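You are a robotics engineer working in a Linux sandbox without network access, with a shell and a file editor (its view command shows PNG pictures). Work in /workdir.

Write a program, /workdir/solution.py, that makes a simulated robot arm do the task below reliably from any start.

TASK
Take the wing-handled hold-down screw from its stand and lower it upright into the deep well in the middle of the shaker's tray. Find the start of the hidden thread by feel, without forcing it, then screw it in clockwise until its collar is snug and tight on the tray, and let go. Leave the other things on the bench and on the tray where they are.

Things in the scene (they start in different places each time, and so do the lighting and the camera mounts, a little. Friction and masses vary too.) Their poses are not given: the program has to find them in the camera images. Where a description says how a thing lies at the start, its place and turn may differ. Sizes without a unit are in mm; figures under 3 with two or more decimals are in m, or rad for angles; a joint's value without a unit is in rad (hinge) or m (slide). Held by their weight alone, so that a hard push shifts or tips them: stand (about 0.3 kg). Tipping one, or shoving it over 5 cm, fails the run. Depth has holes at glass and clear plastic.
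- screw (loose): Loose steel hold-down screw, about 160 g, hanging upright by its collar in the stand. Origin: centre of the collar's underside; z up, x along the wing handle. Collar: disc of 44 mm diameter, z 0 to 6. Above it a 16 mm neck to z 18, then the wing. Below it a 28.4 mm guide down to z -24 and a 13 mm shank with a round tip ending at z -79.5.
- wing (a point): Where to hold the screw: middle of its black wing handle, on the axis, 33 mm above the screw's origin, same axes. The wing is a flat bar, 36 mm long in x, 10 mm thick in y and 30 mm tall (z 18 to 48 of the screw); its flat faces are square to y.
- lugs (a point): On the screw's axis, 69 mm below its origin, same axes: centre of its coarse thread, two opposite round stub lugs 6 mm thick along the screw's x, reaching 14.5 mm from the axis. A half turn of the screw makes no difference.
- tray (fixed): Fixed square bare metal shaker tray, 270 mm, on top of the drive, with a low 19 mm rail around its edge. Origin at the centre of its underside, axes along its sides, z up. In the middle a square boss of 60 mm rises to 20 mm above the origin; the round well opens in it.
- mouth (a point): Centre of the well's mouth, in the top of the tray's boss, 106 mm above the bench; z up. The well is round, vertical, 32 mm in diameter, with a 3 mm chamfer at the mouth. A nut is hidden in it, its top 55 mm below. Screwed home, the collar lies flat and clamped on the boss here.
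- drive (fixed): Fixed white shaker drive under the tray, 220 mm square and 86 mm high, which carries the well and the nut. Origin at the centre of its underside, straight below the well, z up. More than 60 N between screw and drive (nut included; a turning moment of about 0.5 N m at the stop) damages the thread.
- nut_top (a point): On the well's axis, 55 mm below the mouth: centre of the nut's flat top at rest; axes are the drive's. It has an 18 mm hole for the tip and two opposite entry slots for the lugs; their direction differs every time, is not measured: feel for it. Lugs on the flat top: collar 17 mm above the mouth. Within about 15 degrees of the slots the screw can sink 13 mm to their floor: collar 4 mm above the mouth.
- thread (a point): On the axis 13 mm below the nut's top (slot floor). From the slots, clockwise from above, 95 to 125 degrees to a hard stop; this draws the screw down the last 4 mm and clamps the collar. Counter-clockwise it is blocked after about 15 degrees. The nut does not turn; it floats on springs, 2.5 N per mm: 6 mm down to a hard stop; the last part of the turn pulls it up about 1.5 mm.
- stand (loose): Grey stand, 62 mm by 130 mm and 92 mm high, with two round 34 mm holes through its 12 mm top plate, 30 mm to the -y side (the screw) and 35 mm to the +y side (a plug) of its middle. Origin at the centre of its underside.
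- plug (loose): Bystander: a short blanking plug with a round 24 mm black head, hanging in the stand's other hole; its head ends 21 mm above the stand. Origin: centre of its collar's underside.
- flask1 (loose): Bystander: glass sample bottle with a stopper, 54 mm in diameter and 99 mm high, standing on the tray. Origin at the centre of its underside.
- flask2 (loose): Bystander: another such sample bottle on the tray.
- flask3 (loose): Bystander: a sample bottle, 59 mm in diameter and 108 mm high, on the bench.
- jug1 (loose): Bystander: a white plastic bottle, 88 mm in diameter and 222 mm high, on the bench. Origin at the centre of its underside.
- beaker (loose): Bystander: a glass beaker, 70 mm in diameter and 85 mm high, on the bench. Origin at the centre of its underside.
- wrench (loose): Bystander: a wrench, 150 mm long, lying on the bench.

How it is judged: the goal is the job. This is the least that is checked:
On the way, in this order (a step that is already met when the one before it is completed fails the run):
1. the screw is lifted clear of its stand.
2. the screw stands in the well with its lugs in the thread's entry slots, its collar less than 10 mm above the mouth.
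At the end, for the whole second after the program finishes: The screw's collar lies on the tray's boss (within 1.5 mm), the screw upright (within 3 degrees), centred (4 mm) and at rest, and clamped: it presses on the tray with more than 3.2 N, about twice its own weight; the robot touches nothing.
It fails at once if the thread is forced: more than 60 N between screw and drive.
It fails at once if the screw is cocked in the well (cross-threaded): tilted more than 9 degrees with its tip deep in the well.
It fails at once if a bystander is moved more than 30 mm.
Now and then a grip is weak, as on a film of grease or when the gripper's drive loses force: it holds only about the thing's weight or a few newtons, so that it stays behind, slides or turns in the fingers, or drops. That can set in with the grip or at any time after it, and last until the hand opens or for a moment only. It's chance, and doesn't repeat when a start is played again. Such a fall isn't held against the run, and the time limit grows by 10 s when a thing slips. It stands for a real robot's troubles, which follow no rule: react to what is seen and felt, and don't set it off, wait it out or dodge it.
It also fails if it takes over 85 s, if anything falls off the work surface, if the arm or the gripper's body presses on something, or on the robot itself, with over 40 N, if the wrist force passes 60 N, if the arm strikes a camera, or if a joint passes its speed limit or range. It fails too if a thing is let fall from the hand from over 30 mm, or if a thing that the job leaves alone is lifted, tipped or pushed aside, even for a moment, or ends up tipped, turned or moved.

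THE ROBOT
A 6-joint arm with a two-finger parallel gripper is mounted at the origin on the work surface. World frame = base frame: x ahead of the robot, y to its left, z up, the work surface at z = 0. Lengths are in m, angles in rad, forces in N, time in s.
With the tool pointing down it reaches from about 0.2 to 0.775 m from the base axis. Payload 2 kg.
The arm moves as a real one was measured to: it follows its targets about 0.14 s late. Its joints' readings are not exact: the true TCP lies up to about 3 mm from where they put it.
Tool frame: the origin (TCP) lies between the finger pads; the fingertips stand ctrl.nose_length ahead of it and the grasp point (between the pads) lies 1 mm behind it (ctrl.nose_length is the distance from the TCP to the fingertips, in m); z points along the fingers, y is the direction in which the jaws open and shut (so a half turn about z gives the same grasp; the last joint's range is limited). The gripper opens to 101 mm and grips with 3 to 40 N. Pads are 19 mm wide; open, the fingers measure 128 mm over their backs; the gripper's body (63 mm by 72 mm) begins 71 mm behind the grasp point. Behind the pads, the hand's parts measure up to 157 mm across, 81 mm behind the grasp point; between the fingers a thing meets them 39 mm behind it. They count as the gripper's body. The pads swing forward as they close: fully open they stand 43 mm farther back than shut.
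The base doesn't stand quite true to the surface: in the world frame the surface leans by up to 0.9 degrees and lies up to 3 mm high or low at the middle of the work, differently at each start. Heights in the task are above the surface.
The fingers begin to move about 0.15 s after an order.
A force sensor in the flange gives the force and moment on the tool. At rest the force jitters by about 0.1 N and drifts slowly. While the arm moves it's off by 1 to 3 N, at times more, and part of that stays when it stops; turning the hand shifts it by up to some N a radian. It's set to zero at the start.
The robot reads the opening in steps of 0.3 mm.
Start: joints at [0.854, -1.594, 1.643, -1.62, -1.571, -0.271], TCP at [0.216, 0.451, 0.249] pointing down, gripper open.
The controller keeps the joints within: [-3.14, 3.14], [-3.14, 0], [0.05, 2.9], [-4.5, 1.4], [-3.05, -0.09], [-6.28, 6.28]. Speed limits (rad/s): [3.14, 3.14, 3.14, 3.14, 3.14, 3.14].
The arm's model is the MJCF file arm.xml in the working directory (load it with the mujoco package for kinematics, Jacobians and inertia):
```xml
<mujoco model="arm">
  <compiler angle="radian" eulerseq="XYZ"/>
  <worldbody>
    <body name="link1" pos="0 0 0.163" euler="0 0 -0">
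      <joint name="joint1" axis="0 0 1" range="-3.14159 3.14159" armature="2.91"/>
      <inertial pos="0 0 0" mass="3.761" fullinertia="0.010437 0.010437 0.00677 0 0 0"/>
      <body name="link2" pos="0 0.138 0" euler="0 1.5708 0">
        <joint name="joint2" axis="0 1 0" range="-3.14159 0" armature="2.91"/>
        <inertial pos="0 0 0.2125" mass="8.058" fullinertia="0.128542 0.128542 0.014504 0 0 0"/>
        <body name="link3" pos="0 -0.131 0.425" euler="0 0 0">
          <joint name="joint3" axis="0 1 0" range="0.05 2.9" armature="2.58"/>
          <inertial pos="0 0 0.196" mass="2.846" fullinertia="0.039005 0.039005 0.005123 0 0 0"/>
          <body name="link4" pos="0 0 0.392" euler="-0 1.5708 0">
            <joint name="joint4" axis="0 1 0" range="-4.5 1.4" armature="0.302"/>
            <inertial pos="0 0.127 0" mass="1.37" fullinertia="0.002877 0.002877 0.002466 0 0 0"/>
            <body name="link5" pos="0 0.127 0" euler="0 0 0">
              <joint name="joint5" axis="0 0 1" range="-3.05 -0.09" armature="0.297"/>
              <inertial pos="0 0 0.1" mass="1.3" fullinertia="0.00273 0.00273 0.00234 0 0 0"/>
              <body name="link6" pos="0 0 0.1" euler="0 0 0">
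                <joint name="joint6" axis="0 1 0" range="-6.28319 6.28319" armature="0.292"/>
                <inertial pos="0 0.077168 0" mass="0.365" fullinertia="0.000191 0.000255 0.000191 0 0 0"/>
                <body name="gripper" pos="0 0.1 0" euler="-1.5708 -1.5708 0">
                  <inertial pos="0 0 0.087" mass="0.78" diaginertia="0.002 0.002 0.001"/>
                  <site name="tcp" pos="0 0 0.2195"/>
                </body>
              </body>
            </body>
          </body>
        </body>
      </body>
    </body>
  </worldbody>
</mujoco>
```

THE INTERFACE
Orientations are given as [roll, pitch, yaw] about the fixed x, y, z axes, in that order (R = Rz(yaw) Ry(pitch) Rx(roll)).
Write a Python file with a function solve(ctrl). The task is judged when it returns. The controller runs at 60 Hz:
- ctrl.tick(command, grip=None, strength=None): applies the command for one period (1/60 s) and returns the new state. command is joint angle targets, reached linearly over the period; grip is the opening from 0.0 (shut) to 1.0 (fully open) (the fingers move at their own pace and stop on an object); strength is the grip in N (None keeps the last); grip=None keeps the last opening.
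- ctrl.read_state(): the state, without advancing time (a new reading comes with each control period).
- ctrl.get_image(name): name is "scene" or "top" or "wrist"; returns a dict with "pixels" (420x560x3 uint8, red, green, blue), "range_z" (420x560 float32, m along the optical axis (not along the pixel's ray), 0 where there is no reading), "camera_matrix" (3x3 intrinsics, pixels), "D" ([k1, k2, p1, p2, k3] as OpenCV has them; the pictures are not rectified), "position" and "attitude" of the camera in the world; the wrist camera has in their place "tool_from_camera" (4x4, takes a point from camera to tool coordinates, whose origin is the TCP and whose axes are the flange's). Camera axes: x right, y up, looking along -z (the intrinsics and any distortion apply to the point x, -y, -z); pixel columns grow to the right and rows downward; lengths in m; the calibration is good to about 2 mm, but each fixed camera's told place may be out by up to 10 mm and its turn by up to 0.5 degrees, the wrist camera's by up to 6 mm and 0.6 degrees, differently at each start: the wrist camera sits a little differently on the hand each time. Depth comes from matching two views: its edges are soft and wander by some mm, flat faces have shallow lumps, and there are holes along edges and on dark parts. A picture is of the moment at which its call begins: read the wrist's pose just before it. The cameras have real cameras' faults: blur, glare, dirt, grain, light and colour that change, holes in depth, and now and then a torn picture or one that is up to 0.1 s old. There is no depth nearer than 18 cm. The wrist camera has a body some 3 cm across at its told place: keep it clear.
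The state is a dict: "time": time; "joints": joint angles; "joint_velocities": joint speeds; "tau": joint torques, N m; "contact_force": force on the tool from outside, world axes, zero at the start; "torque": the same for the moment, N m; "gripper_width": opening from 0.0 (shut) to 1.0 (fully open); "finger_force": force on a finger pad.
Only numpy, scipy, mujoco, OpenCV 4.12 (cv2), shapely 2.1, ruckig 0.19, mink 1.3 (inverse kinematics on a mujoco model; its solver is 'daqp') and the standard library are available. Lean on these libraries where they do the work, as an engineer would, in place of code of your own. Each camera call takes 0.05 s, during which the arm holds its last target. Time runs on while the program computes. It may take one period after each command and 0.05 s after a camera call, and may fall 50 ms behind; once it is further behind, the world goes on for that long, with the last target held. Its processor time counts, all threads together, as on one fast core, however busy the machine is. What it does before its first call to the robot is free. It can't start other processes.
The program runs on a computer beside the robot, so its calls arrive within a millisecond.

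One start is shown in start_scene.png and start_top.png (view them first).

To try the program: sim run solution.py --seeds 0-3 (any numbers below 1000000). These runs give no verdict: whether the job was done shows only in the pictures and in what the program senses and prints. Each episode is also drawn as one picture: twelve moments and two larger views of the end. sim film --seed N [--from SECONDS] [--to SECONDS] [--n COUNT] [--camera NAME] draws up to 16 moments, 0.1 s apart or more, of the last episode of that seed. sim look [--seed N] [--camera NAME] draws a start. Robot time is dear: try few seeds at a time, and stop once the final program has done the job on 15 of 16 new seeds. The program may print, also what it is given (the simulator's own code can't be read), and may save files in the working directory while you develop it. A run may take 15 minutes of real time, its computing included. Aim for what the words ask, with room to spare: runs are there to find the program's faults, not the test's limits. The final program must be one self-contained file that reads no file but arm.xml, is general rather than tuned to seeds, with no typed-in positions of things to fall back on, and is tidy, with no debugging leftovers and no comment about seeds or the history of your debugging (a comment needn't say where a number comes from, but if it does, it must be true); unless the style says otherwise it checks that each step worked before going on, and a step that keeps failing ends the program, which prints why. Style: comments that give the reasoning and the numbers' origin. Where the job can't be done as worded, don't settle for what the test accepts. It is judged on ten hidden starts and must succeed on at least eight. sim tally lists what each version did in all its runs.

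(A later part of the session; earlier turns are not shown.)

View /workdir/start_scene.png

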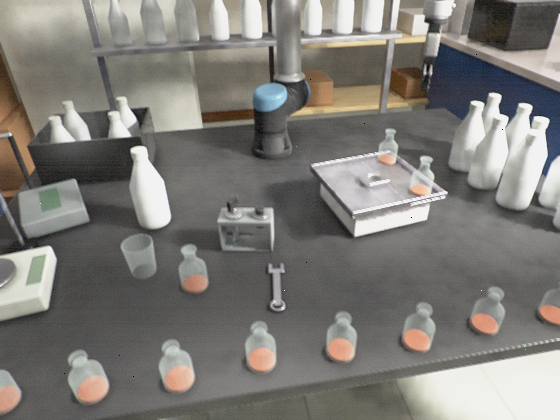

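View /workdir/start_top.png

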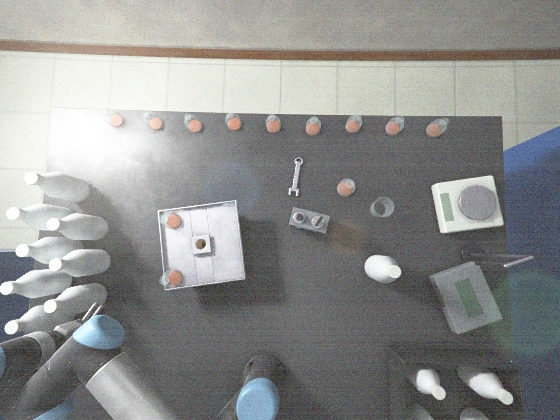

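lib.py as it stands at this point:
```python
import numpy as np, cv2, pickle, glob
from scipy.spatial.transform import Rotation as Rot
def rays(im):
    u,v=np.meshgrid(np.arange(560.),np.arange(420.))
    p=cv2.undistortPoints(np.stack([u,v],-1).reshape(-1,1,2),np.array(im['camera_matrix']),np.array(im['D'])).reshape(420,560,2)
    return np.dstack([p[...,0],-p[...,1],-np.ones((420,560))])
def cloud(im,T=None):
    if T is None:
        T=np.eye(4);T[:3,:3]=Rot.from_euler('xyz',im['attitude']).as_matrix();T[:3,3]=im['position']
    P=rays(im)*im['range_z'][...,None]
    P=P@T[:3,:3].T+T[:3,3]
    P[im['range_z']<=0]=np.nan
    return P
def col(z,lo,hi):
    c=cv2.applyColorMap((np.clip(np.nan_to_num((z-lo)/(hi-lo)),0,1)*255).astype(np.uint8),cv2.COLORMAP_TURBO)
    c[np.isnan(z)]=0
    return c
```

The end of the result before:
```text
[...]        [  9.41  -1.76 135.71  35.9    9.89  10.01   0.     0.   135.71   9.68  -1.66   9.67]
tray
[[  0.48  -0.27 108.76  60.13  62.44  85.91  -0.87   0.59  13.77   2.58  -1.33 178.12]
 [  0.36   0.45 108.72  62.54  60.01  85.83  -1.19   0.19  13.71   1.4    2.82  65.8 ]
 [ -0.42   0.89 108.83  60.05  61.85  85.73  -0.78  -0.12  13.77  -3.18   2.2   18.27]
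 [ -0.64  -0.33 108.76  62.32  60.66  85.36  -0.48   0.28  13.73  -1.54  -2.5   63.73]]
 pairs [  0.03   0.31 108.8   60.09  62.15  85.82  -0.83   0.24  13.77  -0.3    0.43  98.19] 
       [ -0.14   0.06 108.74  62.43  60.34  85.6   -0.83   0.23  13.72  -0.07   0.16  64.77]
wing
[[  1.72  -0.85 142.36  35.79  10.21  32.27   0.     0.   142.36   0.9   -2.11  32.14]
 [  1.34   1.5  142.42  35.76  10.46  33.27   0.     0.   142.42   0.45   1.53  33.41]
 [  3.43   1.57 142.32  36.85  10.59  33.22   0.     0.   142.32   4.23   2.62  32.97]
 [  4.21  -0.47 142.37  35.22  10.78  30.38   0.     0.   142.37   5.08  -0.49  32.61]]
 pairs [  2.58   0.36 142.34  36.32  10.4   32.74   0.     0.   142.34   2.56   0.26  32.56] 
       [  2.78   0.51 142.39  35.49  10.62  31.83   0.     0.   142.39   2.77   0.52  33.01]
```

```bash
cd /workdir; cat base.py > t1.py; cat >> t1.py <<'E'
import pickle,time
B=np.eye(3)
def down(yaw): return B@Rot.from_euler('xyz',[np.pi,0,yaw]).as_matrix()
class Tap:
    def __init__(s,c): s.c=c; s.L=[]; s.tag=''; s.read_state=c.read_state; s.get_image=c.get_image
    def tick(s,q,**k):
        st=s.c.tick(q,**k); s.L.append((s.tag,np.array(q),st)); return st
def plane(B,tols):
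    for tol in tols:
        c=np.linalg.lstsq(np.c_[B[:,:2],np.ones(len(B))],B[:,2],rcond=None)[0]
        B=B[abs(B[:,2]-B[:,:2]@c[:2]-c[2])<tol]
    return c
def solve(c):
    ctrl=Tap(c); IM=[]
    try: run(ctrl,IM)
    finally: pickle.dump((ctrl.L,IM),open(f'd/t_{time.time_ns()}.pkl','wb'))
def run(ctrl,IM):
    global B
    a=Arm(ctrl); o=coarse(ctrl.get_image('top')); RY=rays(ctrl.get_image('wrist'))
    def snap():
        p,R=a.fk(a.st['joints']); im=ctrl.get_image('wrist'); IM.append((p,R,im)); return p,R,im
    def view(nm):
        a.wait(.4); p,R,im=snap(); T=im['tool_from_camera']
        P=((RY*im['range_z'][...,None])@T[:3,:3].T+T[:3,3])@R.T+p; P[im['range_z']<=0]=9
        r=np.hypot(P[...,0]-o[nm][0],P[...,1]-o[nm][1]);z=P[...,2]
        if nm=='tray':
            c=plane(P[(r>.06)&(r<.11)&(z>.07)&(z<.115)][::9],(.004,.002,.001))
            h=z-P[...,:2]@c[:2]-c[2]; m=(r<.065)&(h>.010)&(h<.02)
        else:
            c=np.zeros(3);zt=np.percentile(z[(r<.04)&(z>.122)&(z<.16)],80); m=(r<.04)&(abs(z-zt)<.004)
        m=cv2.morphologyEx(m.astype(np.uint8),cv2.MORPH_OPEN,np.ones((3,3)))>0
        cc,sz,_=cv2.minAreaRect(P[m][:,:2].astype(np.float32)); w,v=np.linalg.eigh(np.cov(P[m][:,:2].T))
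        return np.array([*cc,np.median(z[m]),*c[:2],np.arctan2(v[1,1],v[0,1])%np.pi])
    a.move([*o['tray'],.27],1.57); a.move([*o['tray'],.2],1.57); e=view('tray'); a.move(a.p,-1.57); e=(e+view('tray'))/2
    mouth=e[:3]; n=np.array([-e[3],-e[4],1]); n/=np.linalg.norm(n); Bt=Rot.from_rotvec(np.cross([0,0,1],n)).as_matrix()
    a.move([*o['tray'],.27],-1.57)
    for k in range(30): B=Rot.from_rotvec(np.cross([0,0,1],n)*(k+1)/30).as_matrix(); a.wait(DT)
    a.move([*o['wing'],.27],-1.57); a.move([*o['wing'],.21],-1.57); e=view('wing'); a.move(a.p,1.57); f=view('wing')
    top=(e+f)[:3]/2; yaw=f[5]; print(mouth,n,e,f)
    a.wait(DT,grip=.35,strength=25); a.move(top+n*.03,yaw); g=top-n*.011
    a.move(g,yaw); a.wait(.3); ctrl.tag='grip'; a.wait(1.2,grip=0.); snap(); print(a.st)
    ctrl.tag='lift'; a.move(g+n*.13,yaw); a.wait(.4); snap()
    home=mouth+n*.037
    ctrl.tag='carry'; a.move(home+n*.115,0.); a.wait(.4)
    ctrl.tag='air'
    def F(): return np.array(a.st['contact_force'])@n
    def zero():
        a.wait(.3); v=[]
        for _ in range(10): a.wait(DT); v.append(F())
        return np.mean(v)
    for k in range(120): a.step(a.p,a.yaw+.7*DT)
    for k in range(120): a.step(a.p,a.yaw-.7*DT)
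    a.move(home+n*.085,0.); f0=zero(); ctrl.tag='insert'
    H=lambda:(a.p-home)@n
    while H()>.0135 and F()-f0<10: a.step(a.p-n*DT*(.03 if H()>.024 else .01),a.yaw)
    f1=zero(); print('H',H(),f1-f0); ctrl.tag='search'
    if f1-f0>3:
        while a.yaw<3.6 and F()-f0>(f1-f0)*.4: a.step(a.p,a.yaw+.6*DT)
    print('yaw',a.yaw); f2=zero(); ctrl.tag='sink'
    while H()>.0025 and F()-f2<10: a.step(a.p-n*DT*.01,a.yaw)
    print('H',H(),zero()-f2); snap()
    if H()<.004:
        ctrl.tag='turn'; y0=a.yaw; T=[]
        while y0-a.yaw<2.7:
            d=y0-a.yaw; a.step(home+n*max(.0006,.0025-.002*d/1.2),a.yaw-DT*(.5 if d<1.3 else .15)); T.append(a.st['torque'][2])
            if len(T)>70 and abs(T[-1]-np.mean(T[-70:-50]))>.15: break
        print('turned',np.degrees(y0-a.yaw)); ctrl.tag='hold'; a.wait(.6)
    ctrl.tag='open'; a.wait(1,grip=.35); a.move(a.p+n*.07,a.yaw); a.wait(.3); snap()
E
sed -i 's/^        print(np.round(cc.*$//' t1.py
cat > plot.py <<'E'
from lib import *
import sys,mujoco
m=mujoco.MjModel.from_xml_path('arm.xml');d=mujoco.MjData(m)
def fk(q):
    d.qpos[:]=q;mujoco.mj_kinematics(m,d);return d.site_xpos[0].copy()
def plot(f,t0=0,t1=1e9,out='p.png'):
    L=pickle.load(open(f,'rb'))[0]; L=[l for l in L if t0<=l[2]['time']<=t1]
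    t=np.array([l[2]['time'] for l in L]); g=lambda k:np.array([l[2][k] for l in L])
    q=np.array([l[1] for l in L]);J=g('joints')
    S=[('z mm',np.c_[[fk(x)[2]*1e3 for x in q],[fk(x)[2]*1e3 for x in J]]),('yaw deg',np.degrees(np.c_[q[:,0]-q[:,5],J[:,0]-J[:,5]])),('Fxy',g('contact_force')[:,:2]),('Fz',g('contact_force')[:,2:]),('Tz,tau6',np.c_[g('torque')[:,2]]),('tau6',g('tau')[:,5:]),('width mm',g('gripper_width')[:,None].clip(0,.2)*101),('fingerF',g('finger_force')[:,None])]
    W,H=1600,160;img=np.full((H*len(S)+20,W,3),255,np.uint8);X=((t-t[0])/(t[-1]-t[0])*(W-80)+70).astype(int)
    for i,(nm,Y) in enumerate(S):
        lo,hi=Y.min(),Y.max()+1e-6
        for k in range(5):
            y=i*H+H-10-k*(H-20)//4;cv2.line(img,(70,y),(W,y),(225,225,225));cv2.putText(img,'%.3g'%(lo+(hi-lo)*k/4),(2,y+4),0,.42,(0,0,0))
        for j in range(Y.shape[1]): cv2.polylines(img,[np.c_[X,i*H+H-10-(Y[:,j]-lo)/(hi-lo)*(H-20)].astype(np.int32)],False,[(200,0,0),(0,0,220)][j])
        cv2.putText(img,nm,(80,i*H+22),0,.55,(0,120,0))
    for k in range(1,len(L)):
        if L[k][0]!=L[k-1][0]: cv2.line(img,(X[k],0),(X[k],H*len(S)),(170,170,170));cv2.putText(img,L[k][0],(X[k],H+8+12*(k%2)),0,.45,(0,0,0))
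        if int(t[k])!=int(t[k-1]): cv2.putText(img,str(int(t[k])),(X[k]-5,H*len(S)+12),0,.4,(0,0,0))
    cv2.imwrite(out,img)
if __name__=='__main__':
    a=sys.argv;plot(a[1],float(a[2]),float(a[3]),a[4] if len(a)>4 else 'p.png')
E
sim run t1.py --seeds 4-5; i=0; for f in d/t_*; do python3 plot.py $f 14 99 p$i.png; i=$((i+1)); done
```

View /workdir/p0.png

View /workdir/p1.png

```text
seed 4: ran (39.92 s)
  peaks (forces smoothed over 0.04 s; joint_speed as a share of its limit): {'wrist_N': 9.1, 'joint_speed': 0.63}
  printed:
    [0.54671472 0.10013293 0.10129687] [0.01285845 0.00145379 0.99991627] [ 0.56784225 -0.1931171   0.13571603  0.          0.          0.19637545] [ 0.56491566 -0.19030446  0.13561962  0.          0.          0.17400844]
    {'time': 15.0333, 'joints': array([-0.548172, -1.295808,  1.624704, -1.890156, -1.578792, -0.722148]), 'joint_velocities': array([-7.11386790e-04,  1.16246508e-04,  2.14273186e-03,  1.17554982e-03,
            1.99132082e-05,  2.21304669e-03]), 'tau': array([ 7.02954451e-02, -3.09975369e+01, -2.00967305e+01, -2.28299644e+00,
            2.31137722e-02,  1.16813417e-03]), 'contact_force': array([0.07748257, 4.72878723, 4.03302788]), 'torque': array([ 0.24408128,  0.20517021, -0.02232414]), 'finger_force': 21.288637295365334, 'gripper_width': 0.12265873015873016}
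    H 0.013333333333333504 6.496855970377444
    yaw 0.7100000000000006
    H 0.002333333333333559 3.3593574515814972
    turned 103.418882021113
seed 5: ran (41.18 s)
  peaks (forces smoothed over 0.04 s; joint_speed as a share of its limit): {'wrist_N': 5.3, 'joint_speed': 0.63}
  printed:
    [0.57786849 0.10508793 0.1015276 ] [ 0.00438896 -0.01422113  0.99988924] [ 0.60829151 -0.27060115  0.13016146  0.          0.          0.37166824] [ 0.60933614 -0.2601738   0.13043188  0.          0.          0.37334223]
    {'time': 15.15, 'joints': array([-0.618516, -1.141236,  1.423464, -1.842012, -1.561692, -0.991944]), 'joint_velocities': array([ 0.00037481, -0.00065905, -0.00092834,  0.00141243,  0.00112422,
           -0.00038463]), 'tau': array([-6.28382427e-01, -3.78177542e+01, -2.02622602e+01, -2.08092792e+00,
           -7.62531988e-02,  1.85491500e-02]), 'contact_force': array([ 2.53970827, -0.67633127,  3.03737567]), 'torque': array([ 0.00621166, -0.20247901, -0.02935511]), 'finger_force': 27.071051336824894, 'gripper_width': 0.09199404761904761}
    H 0.01349999999999811 6.940517309463237
    yaw 1.3900000000000012
    H 0.0024999999999978117 1.7800894188270984
    turned 102.03423401621399
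seed 4 drawn, picture: /workdir/pics/film_9_4.png
seed 5 drawn, picture: /workdir/pics/film_9_5.png
2 run
```

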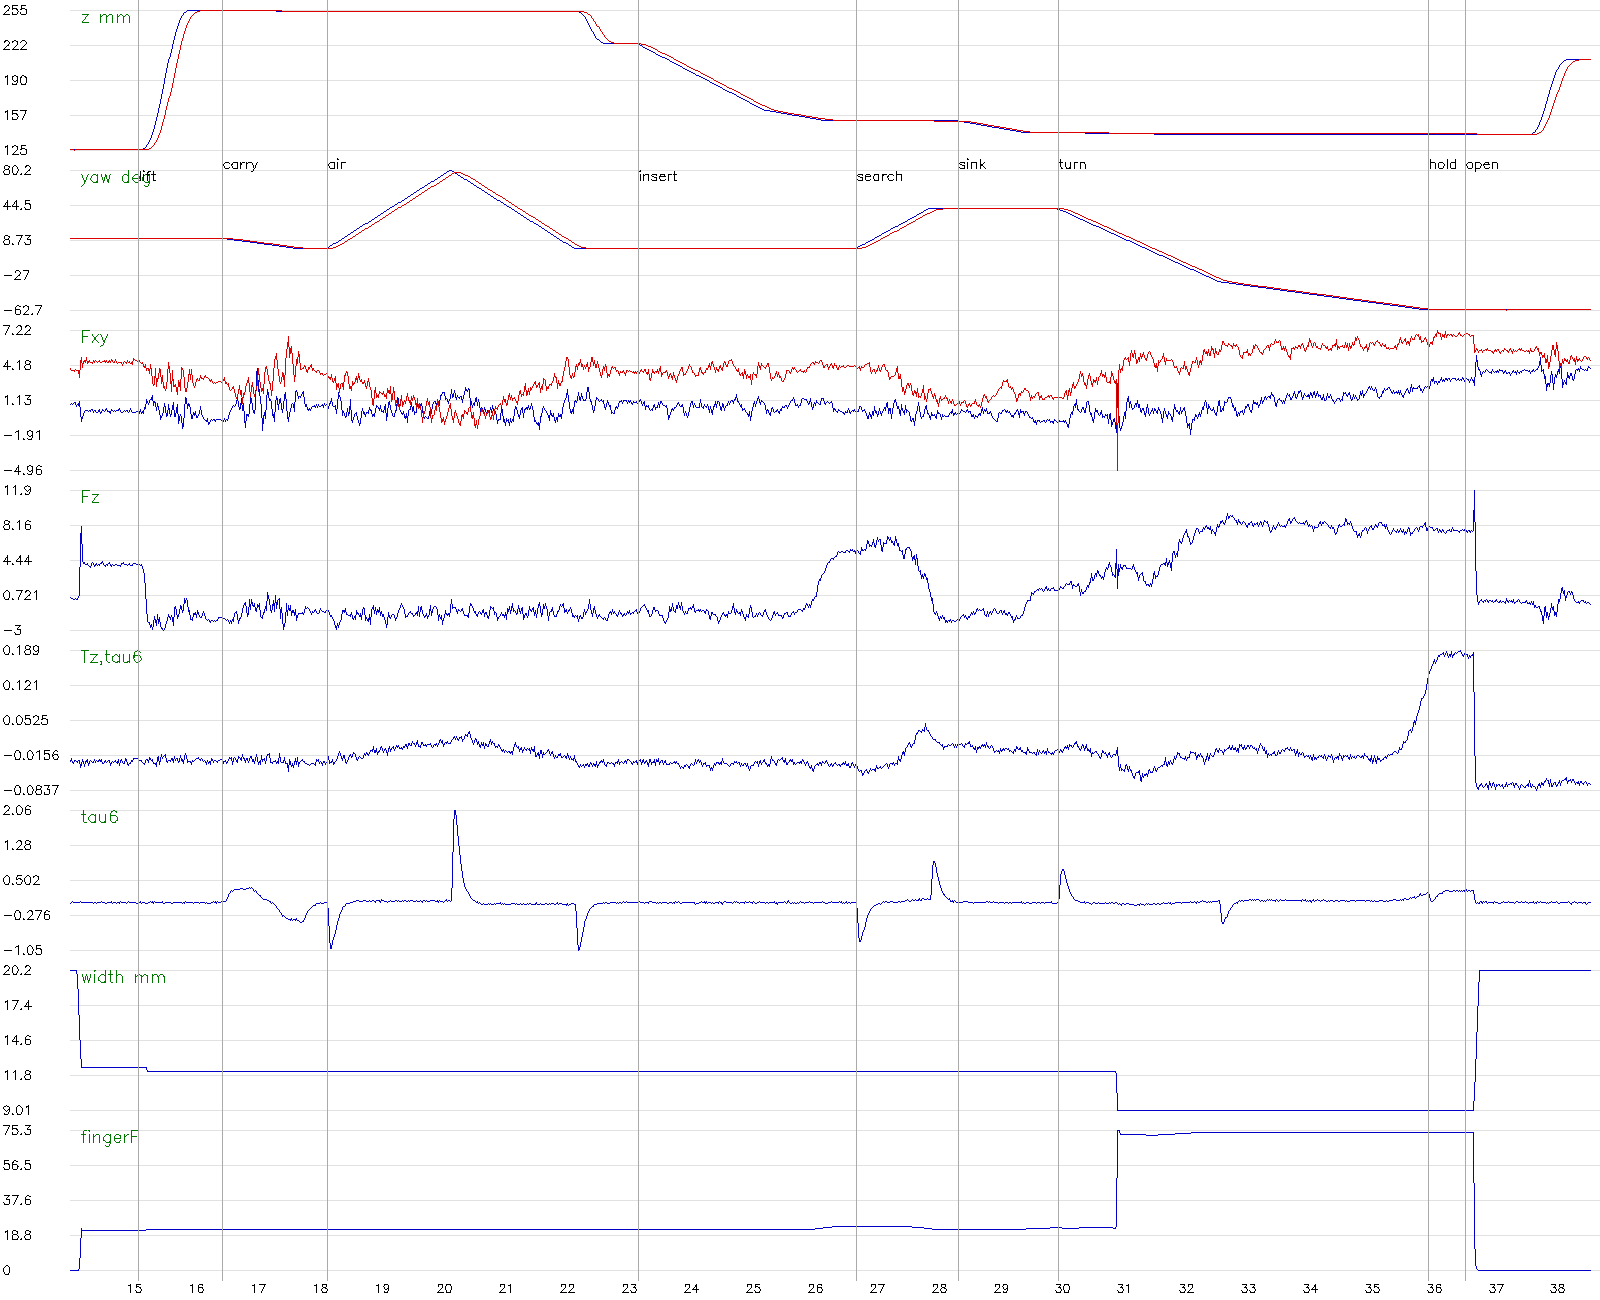

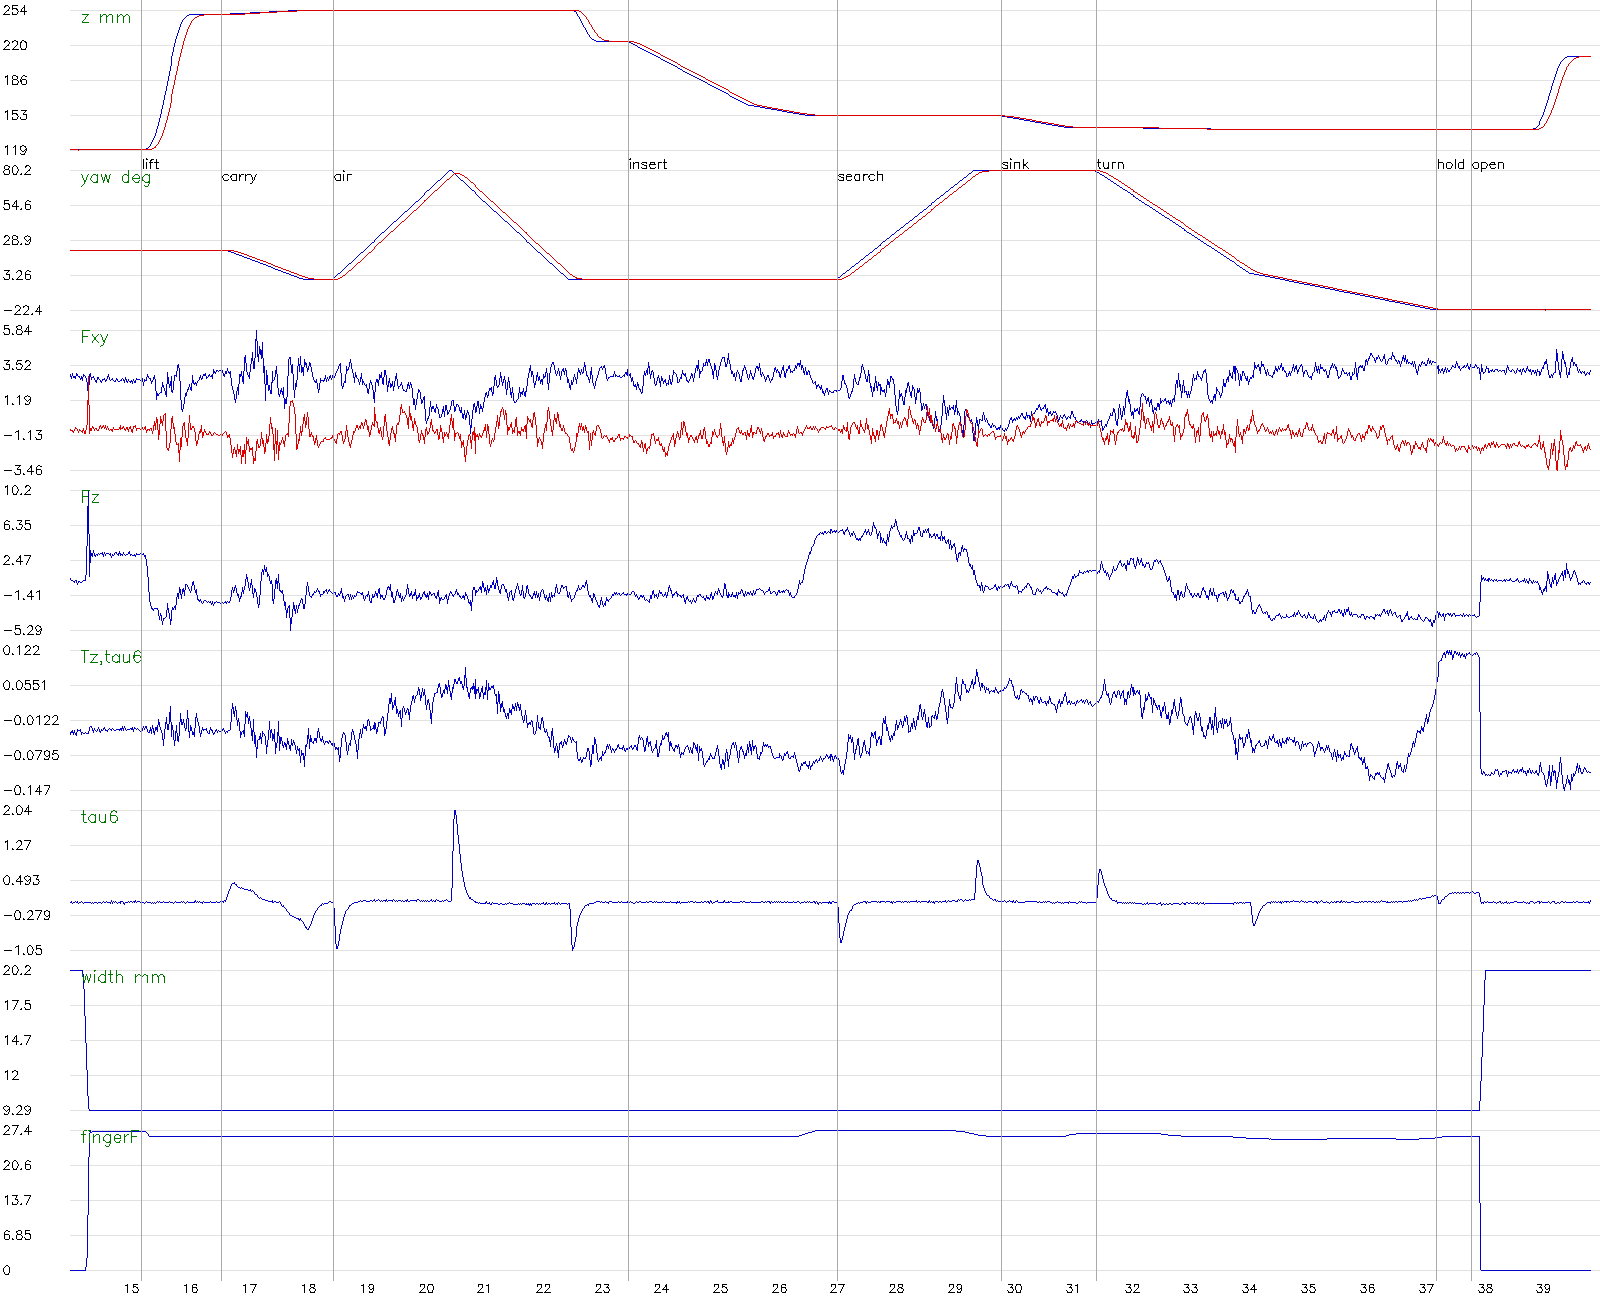

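```bash
cd /workdir; python3 -c "
from lib import *
rows=[]
for f in sorted(glob.glob('d/t_*')):
    L,IM=pickle.load(open(f,'rb'));A=[];B=[]
    for p,R,im in IM[4:]:
        P=cloud(im,im['tool_from_camera'])
        A.append(im['pixels'][60:400,70:490,::-1]);B.append(col(P[60:400,70:490,2],-.02,.08))
    rows+=[np.hstack(A),np.hstack(B)]
cv2.imwrite('m.png',np.vstack(rows))"
```

View /workdir/m.png

View /workdir/pics/film_9_4.png

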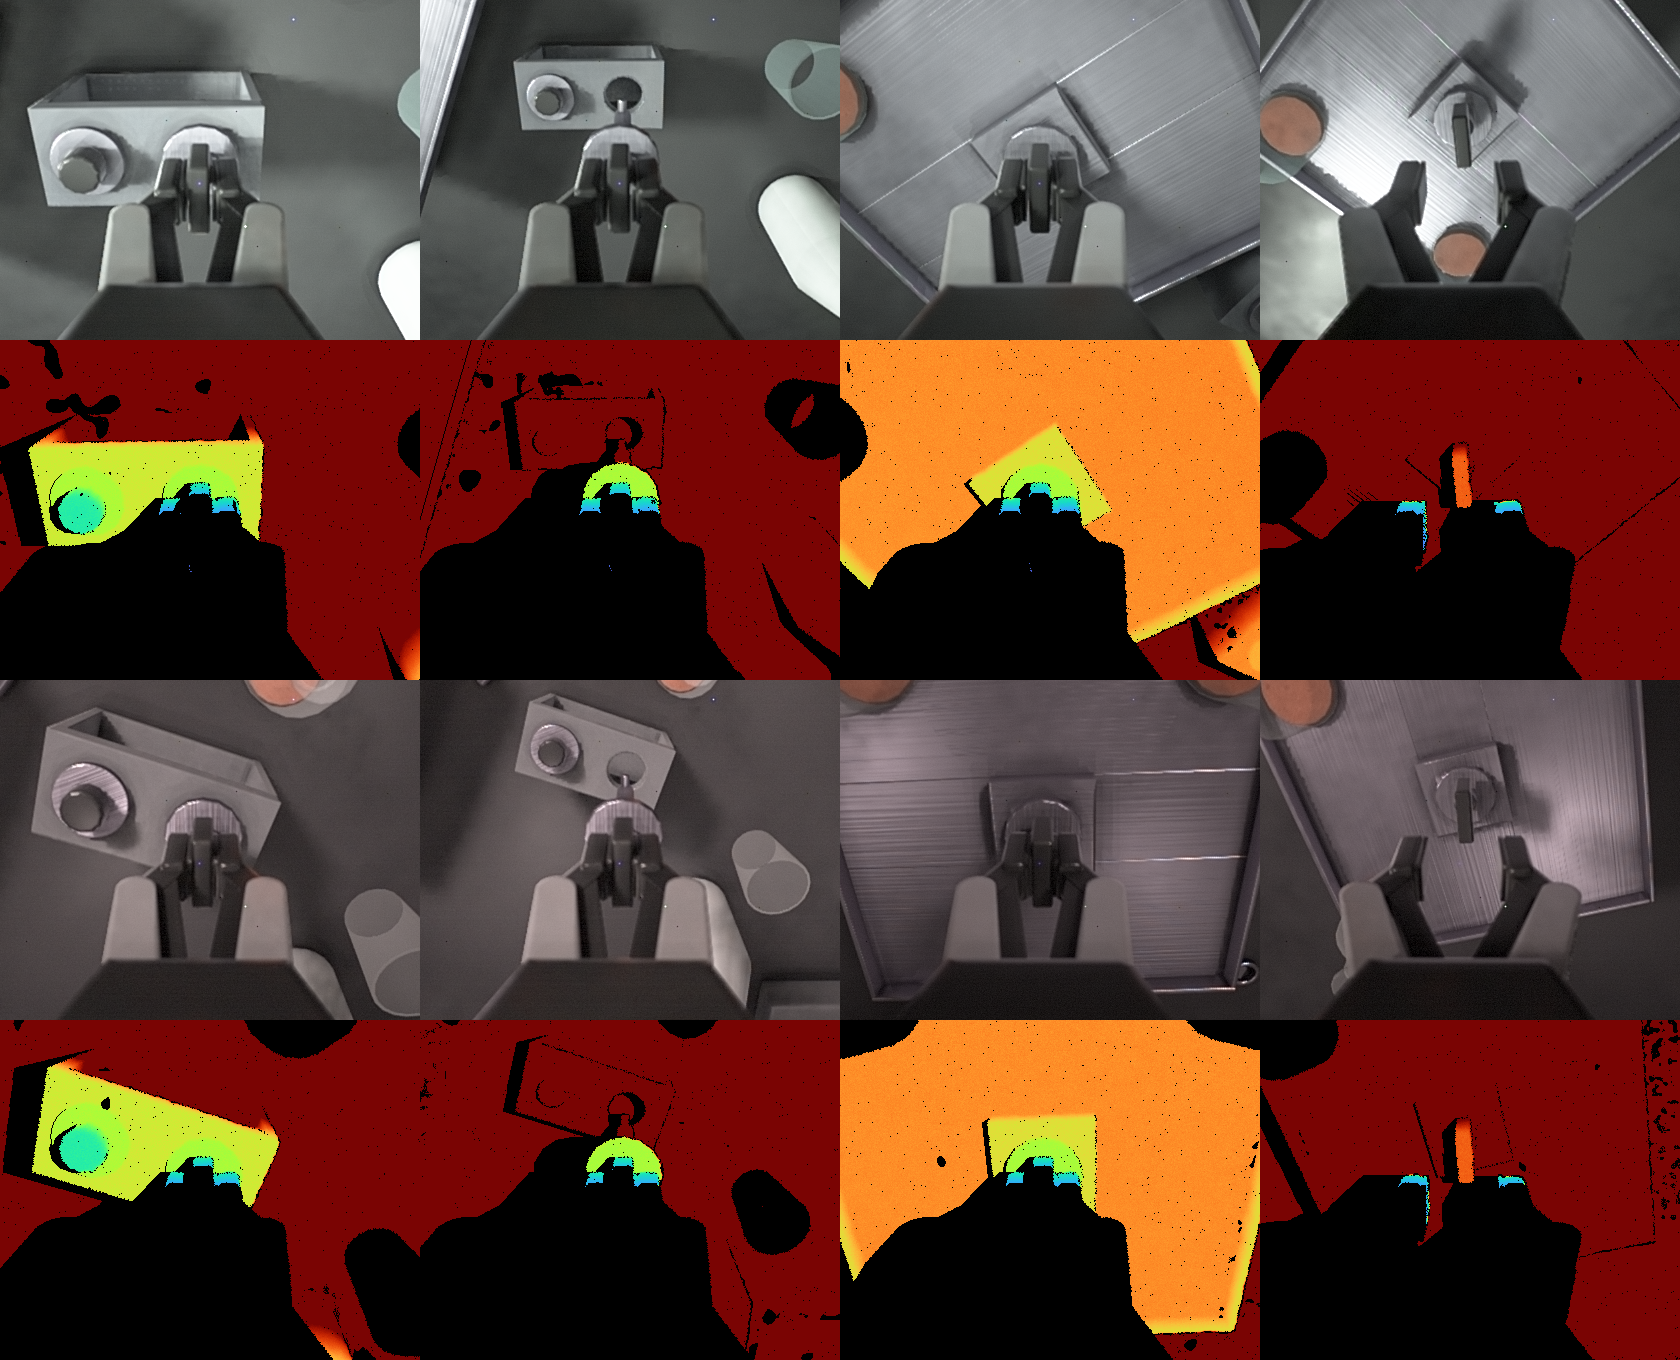

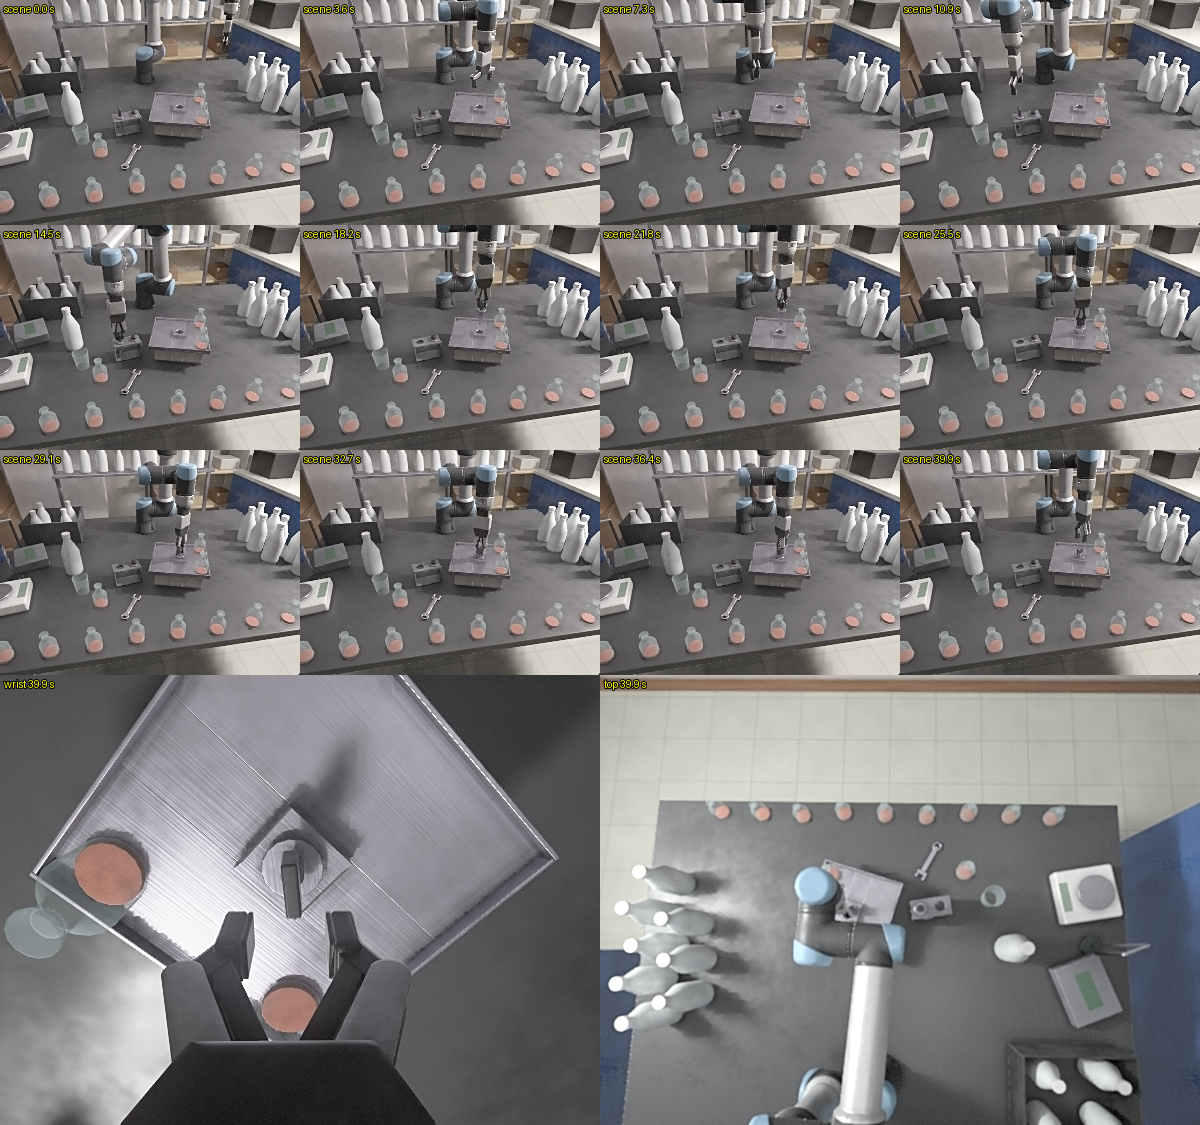

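```bash
cd /workdir; python3 -c "
from lib import *
np.set_printoptions(precision=2,suppress=True,linewidth=150)
rows=[]
for f in sorted(glob.glob('d/t_*')):
    L,IM=pickle.load(open(f,'rb'));print(f,L[-1][2]['time']);A=[]
    for p,R,im in IM[4:]:
        P=cloud(im,im['tool_from_camera']).reshape(-1,3)*1000
        P=P[np.isfinite(P[:,0])]
        m=(abs(P[:,0])<25)&(abs(P[:,1])>7.5)&(abs(P[:,1])<35)&(P[:,2]<27)&(P[:,2]>-5)
        print(' finger',m.sum(),np.percentile(P[m,2],[50,90,95,99]),np.percentile(P[m,0],[10,50,90]))
        m=(np.hypot(P[:,0],P[:,1])<30)&(P[:,2]>28)&(P[:,2]<42)
        if m.any():print(' collar',m.sum(),np.percentile(P[m,2],[10,50,90]))
        img=np.full((400,400,3),255,np.uint8)
        for x,y,z in P[(abs(P[:,1])<30)]:
            u,v=int(200+x*5),int(z*5+50)
            if 0<=u<400 and 0<=v<400: img[v,u]=(255,0,0) if abs(y)>7 else (0,0,255)
        cv2.line(img,(0,120),(400,120),(0,200,0));cv2.line(img,(200,0),(200,400),(0,200,0))
        A.append(img)
    rows.append(np.hstack(A))
cv2.imwrite('m.png',np.vstack(rows))"
```

View /workdir/m.png

```text
d/t_1799217031988361775.pkl 38.5667
 finger 447 [ 8.72 15.96 19.6  25.33] [ 9.91 11.67 12.28]
 collar 3612 [30.82 36.36 37.64]
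 finger 495 [ 8.44 15.38 18.34 23.95] [10.47 11.58 12.22]
 collar 1463 [30.48 31.42 32.81]
 finger 534 [ 9.15 16.14 20.09 25.57] [10.16 11.43 12.06]
 collar 3612 [30.88 38.6  39.97]
 finger 593 [ 6.47 12.97 16.17 24.33] [ 2.59 11.05 11.95]
 collar 14 [30.97 34.92 38.13]
d/t_1799217034934495532.pkl 39.8333
 finger 411 [ 8.88 15.2  21.33 25.63] [13.62 15.21 15.74]
 collar 3083 [30.6  34.76 37.55]
 finger 398 [ 8.82 14.7  19.57 25.92] [13.71 15.25 15.77]
 collar 1508 [30.3  31.27 32.64]
 finger 405 [ 8.47 14.55 18.91 26.07] [13.87 15.23 15.8 ]
 collar 3069 [30.58 36.03 39.98]
 finger 427 [ 6.87 13.47 17.19 24.06] [ 5.12 14.56 15.47]
 collar 8 [33.27 37.6  41.45]
```

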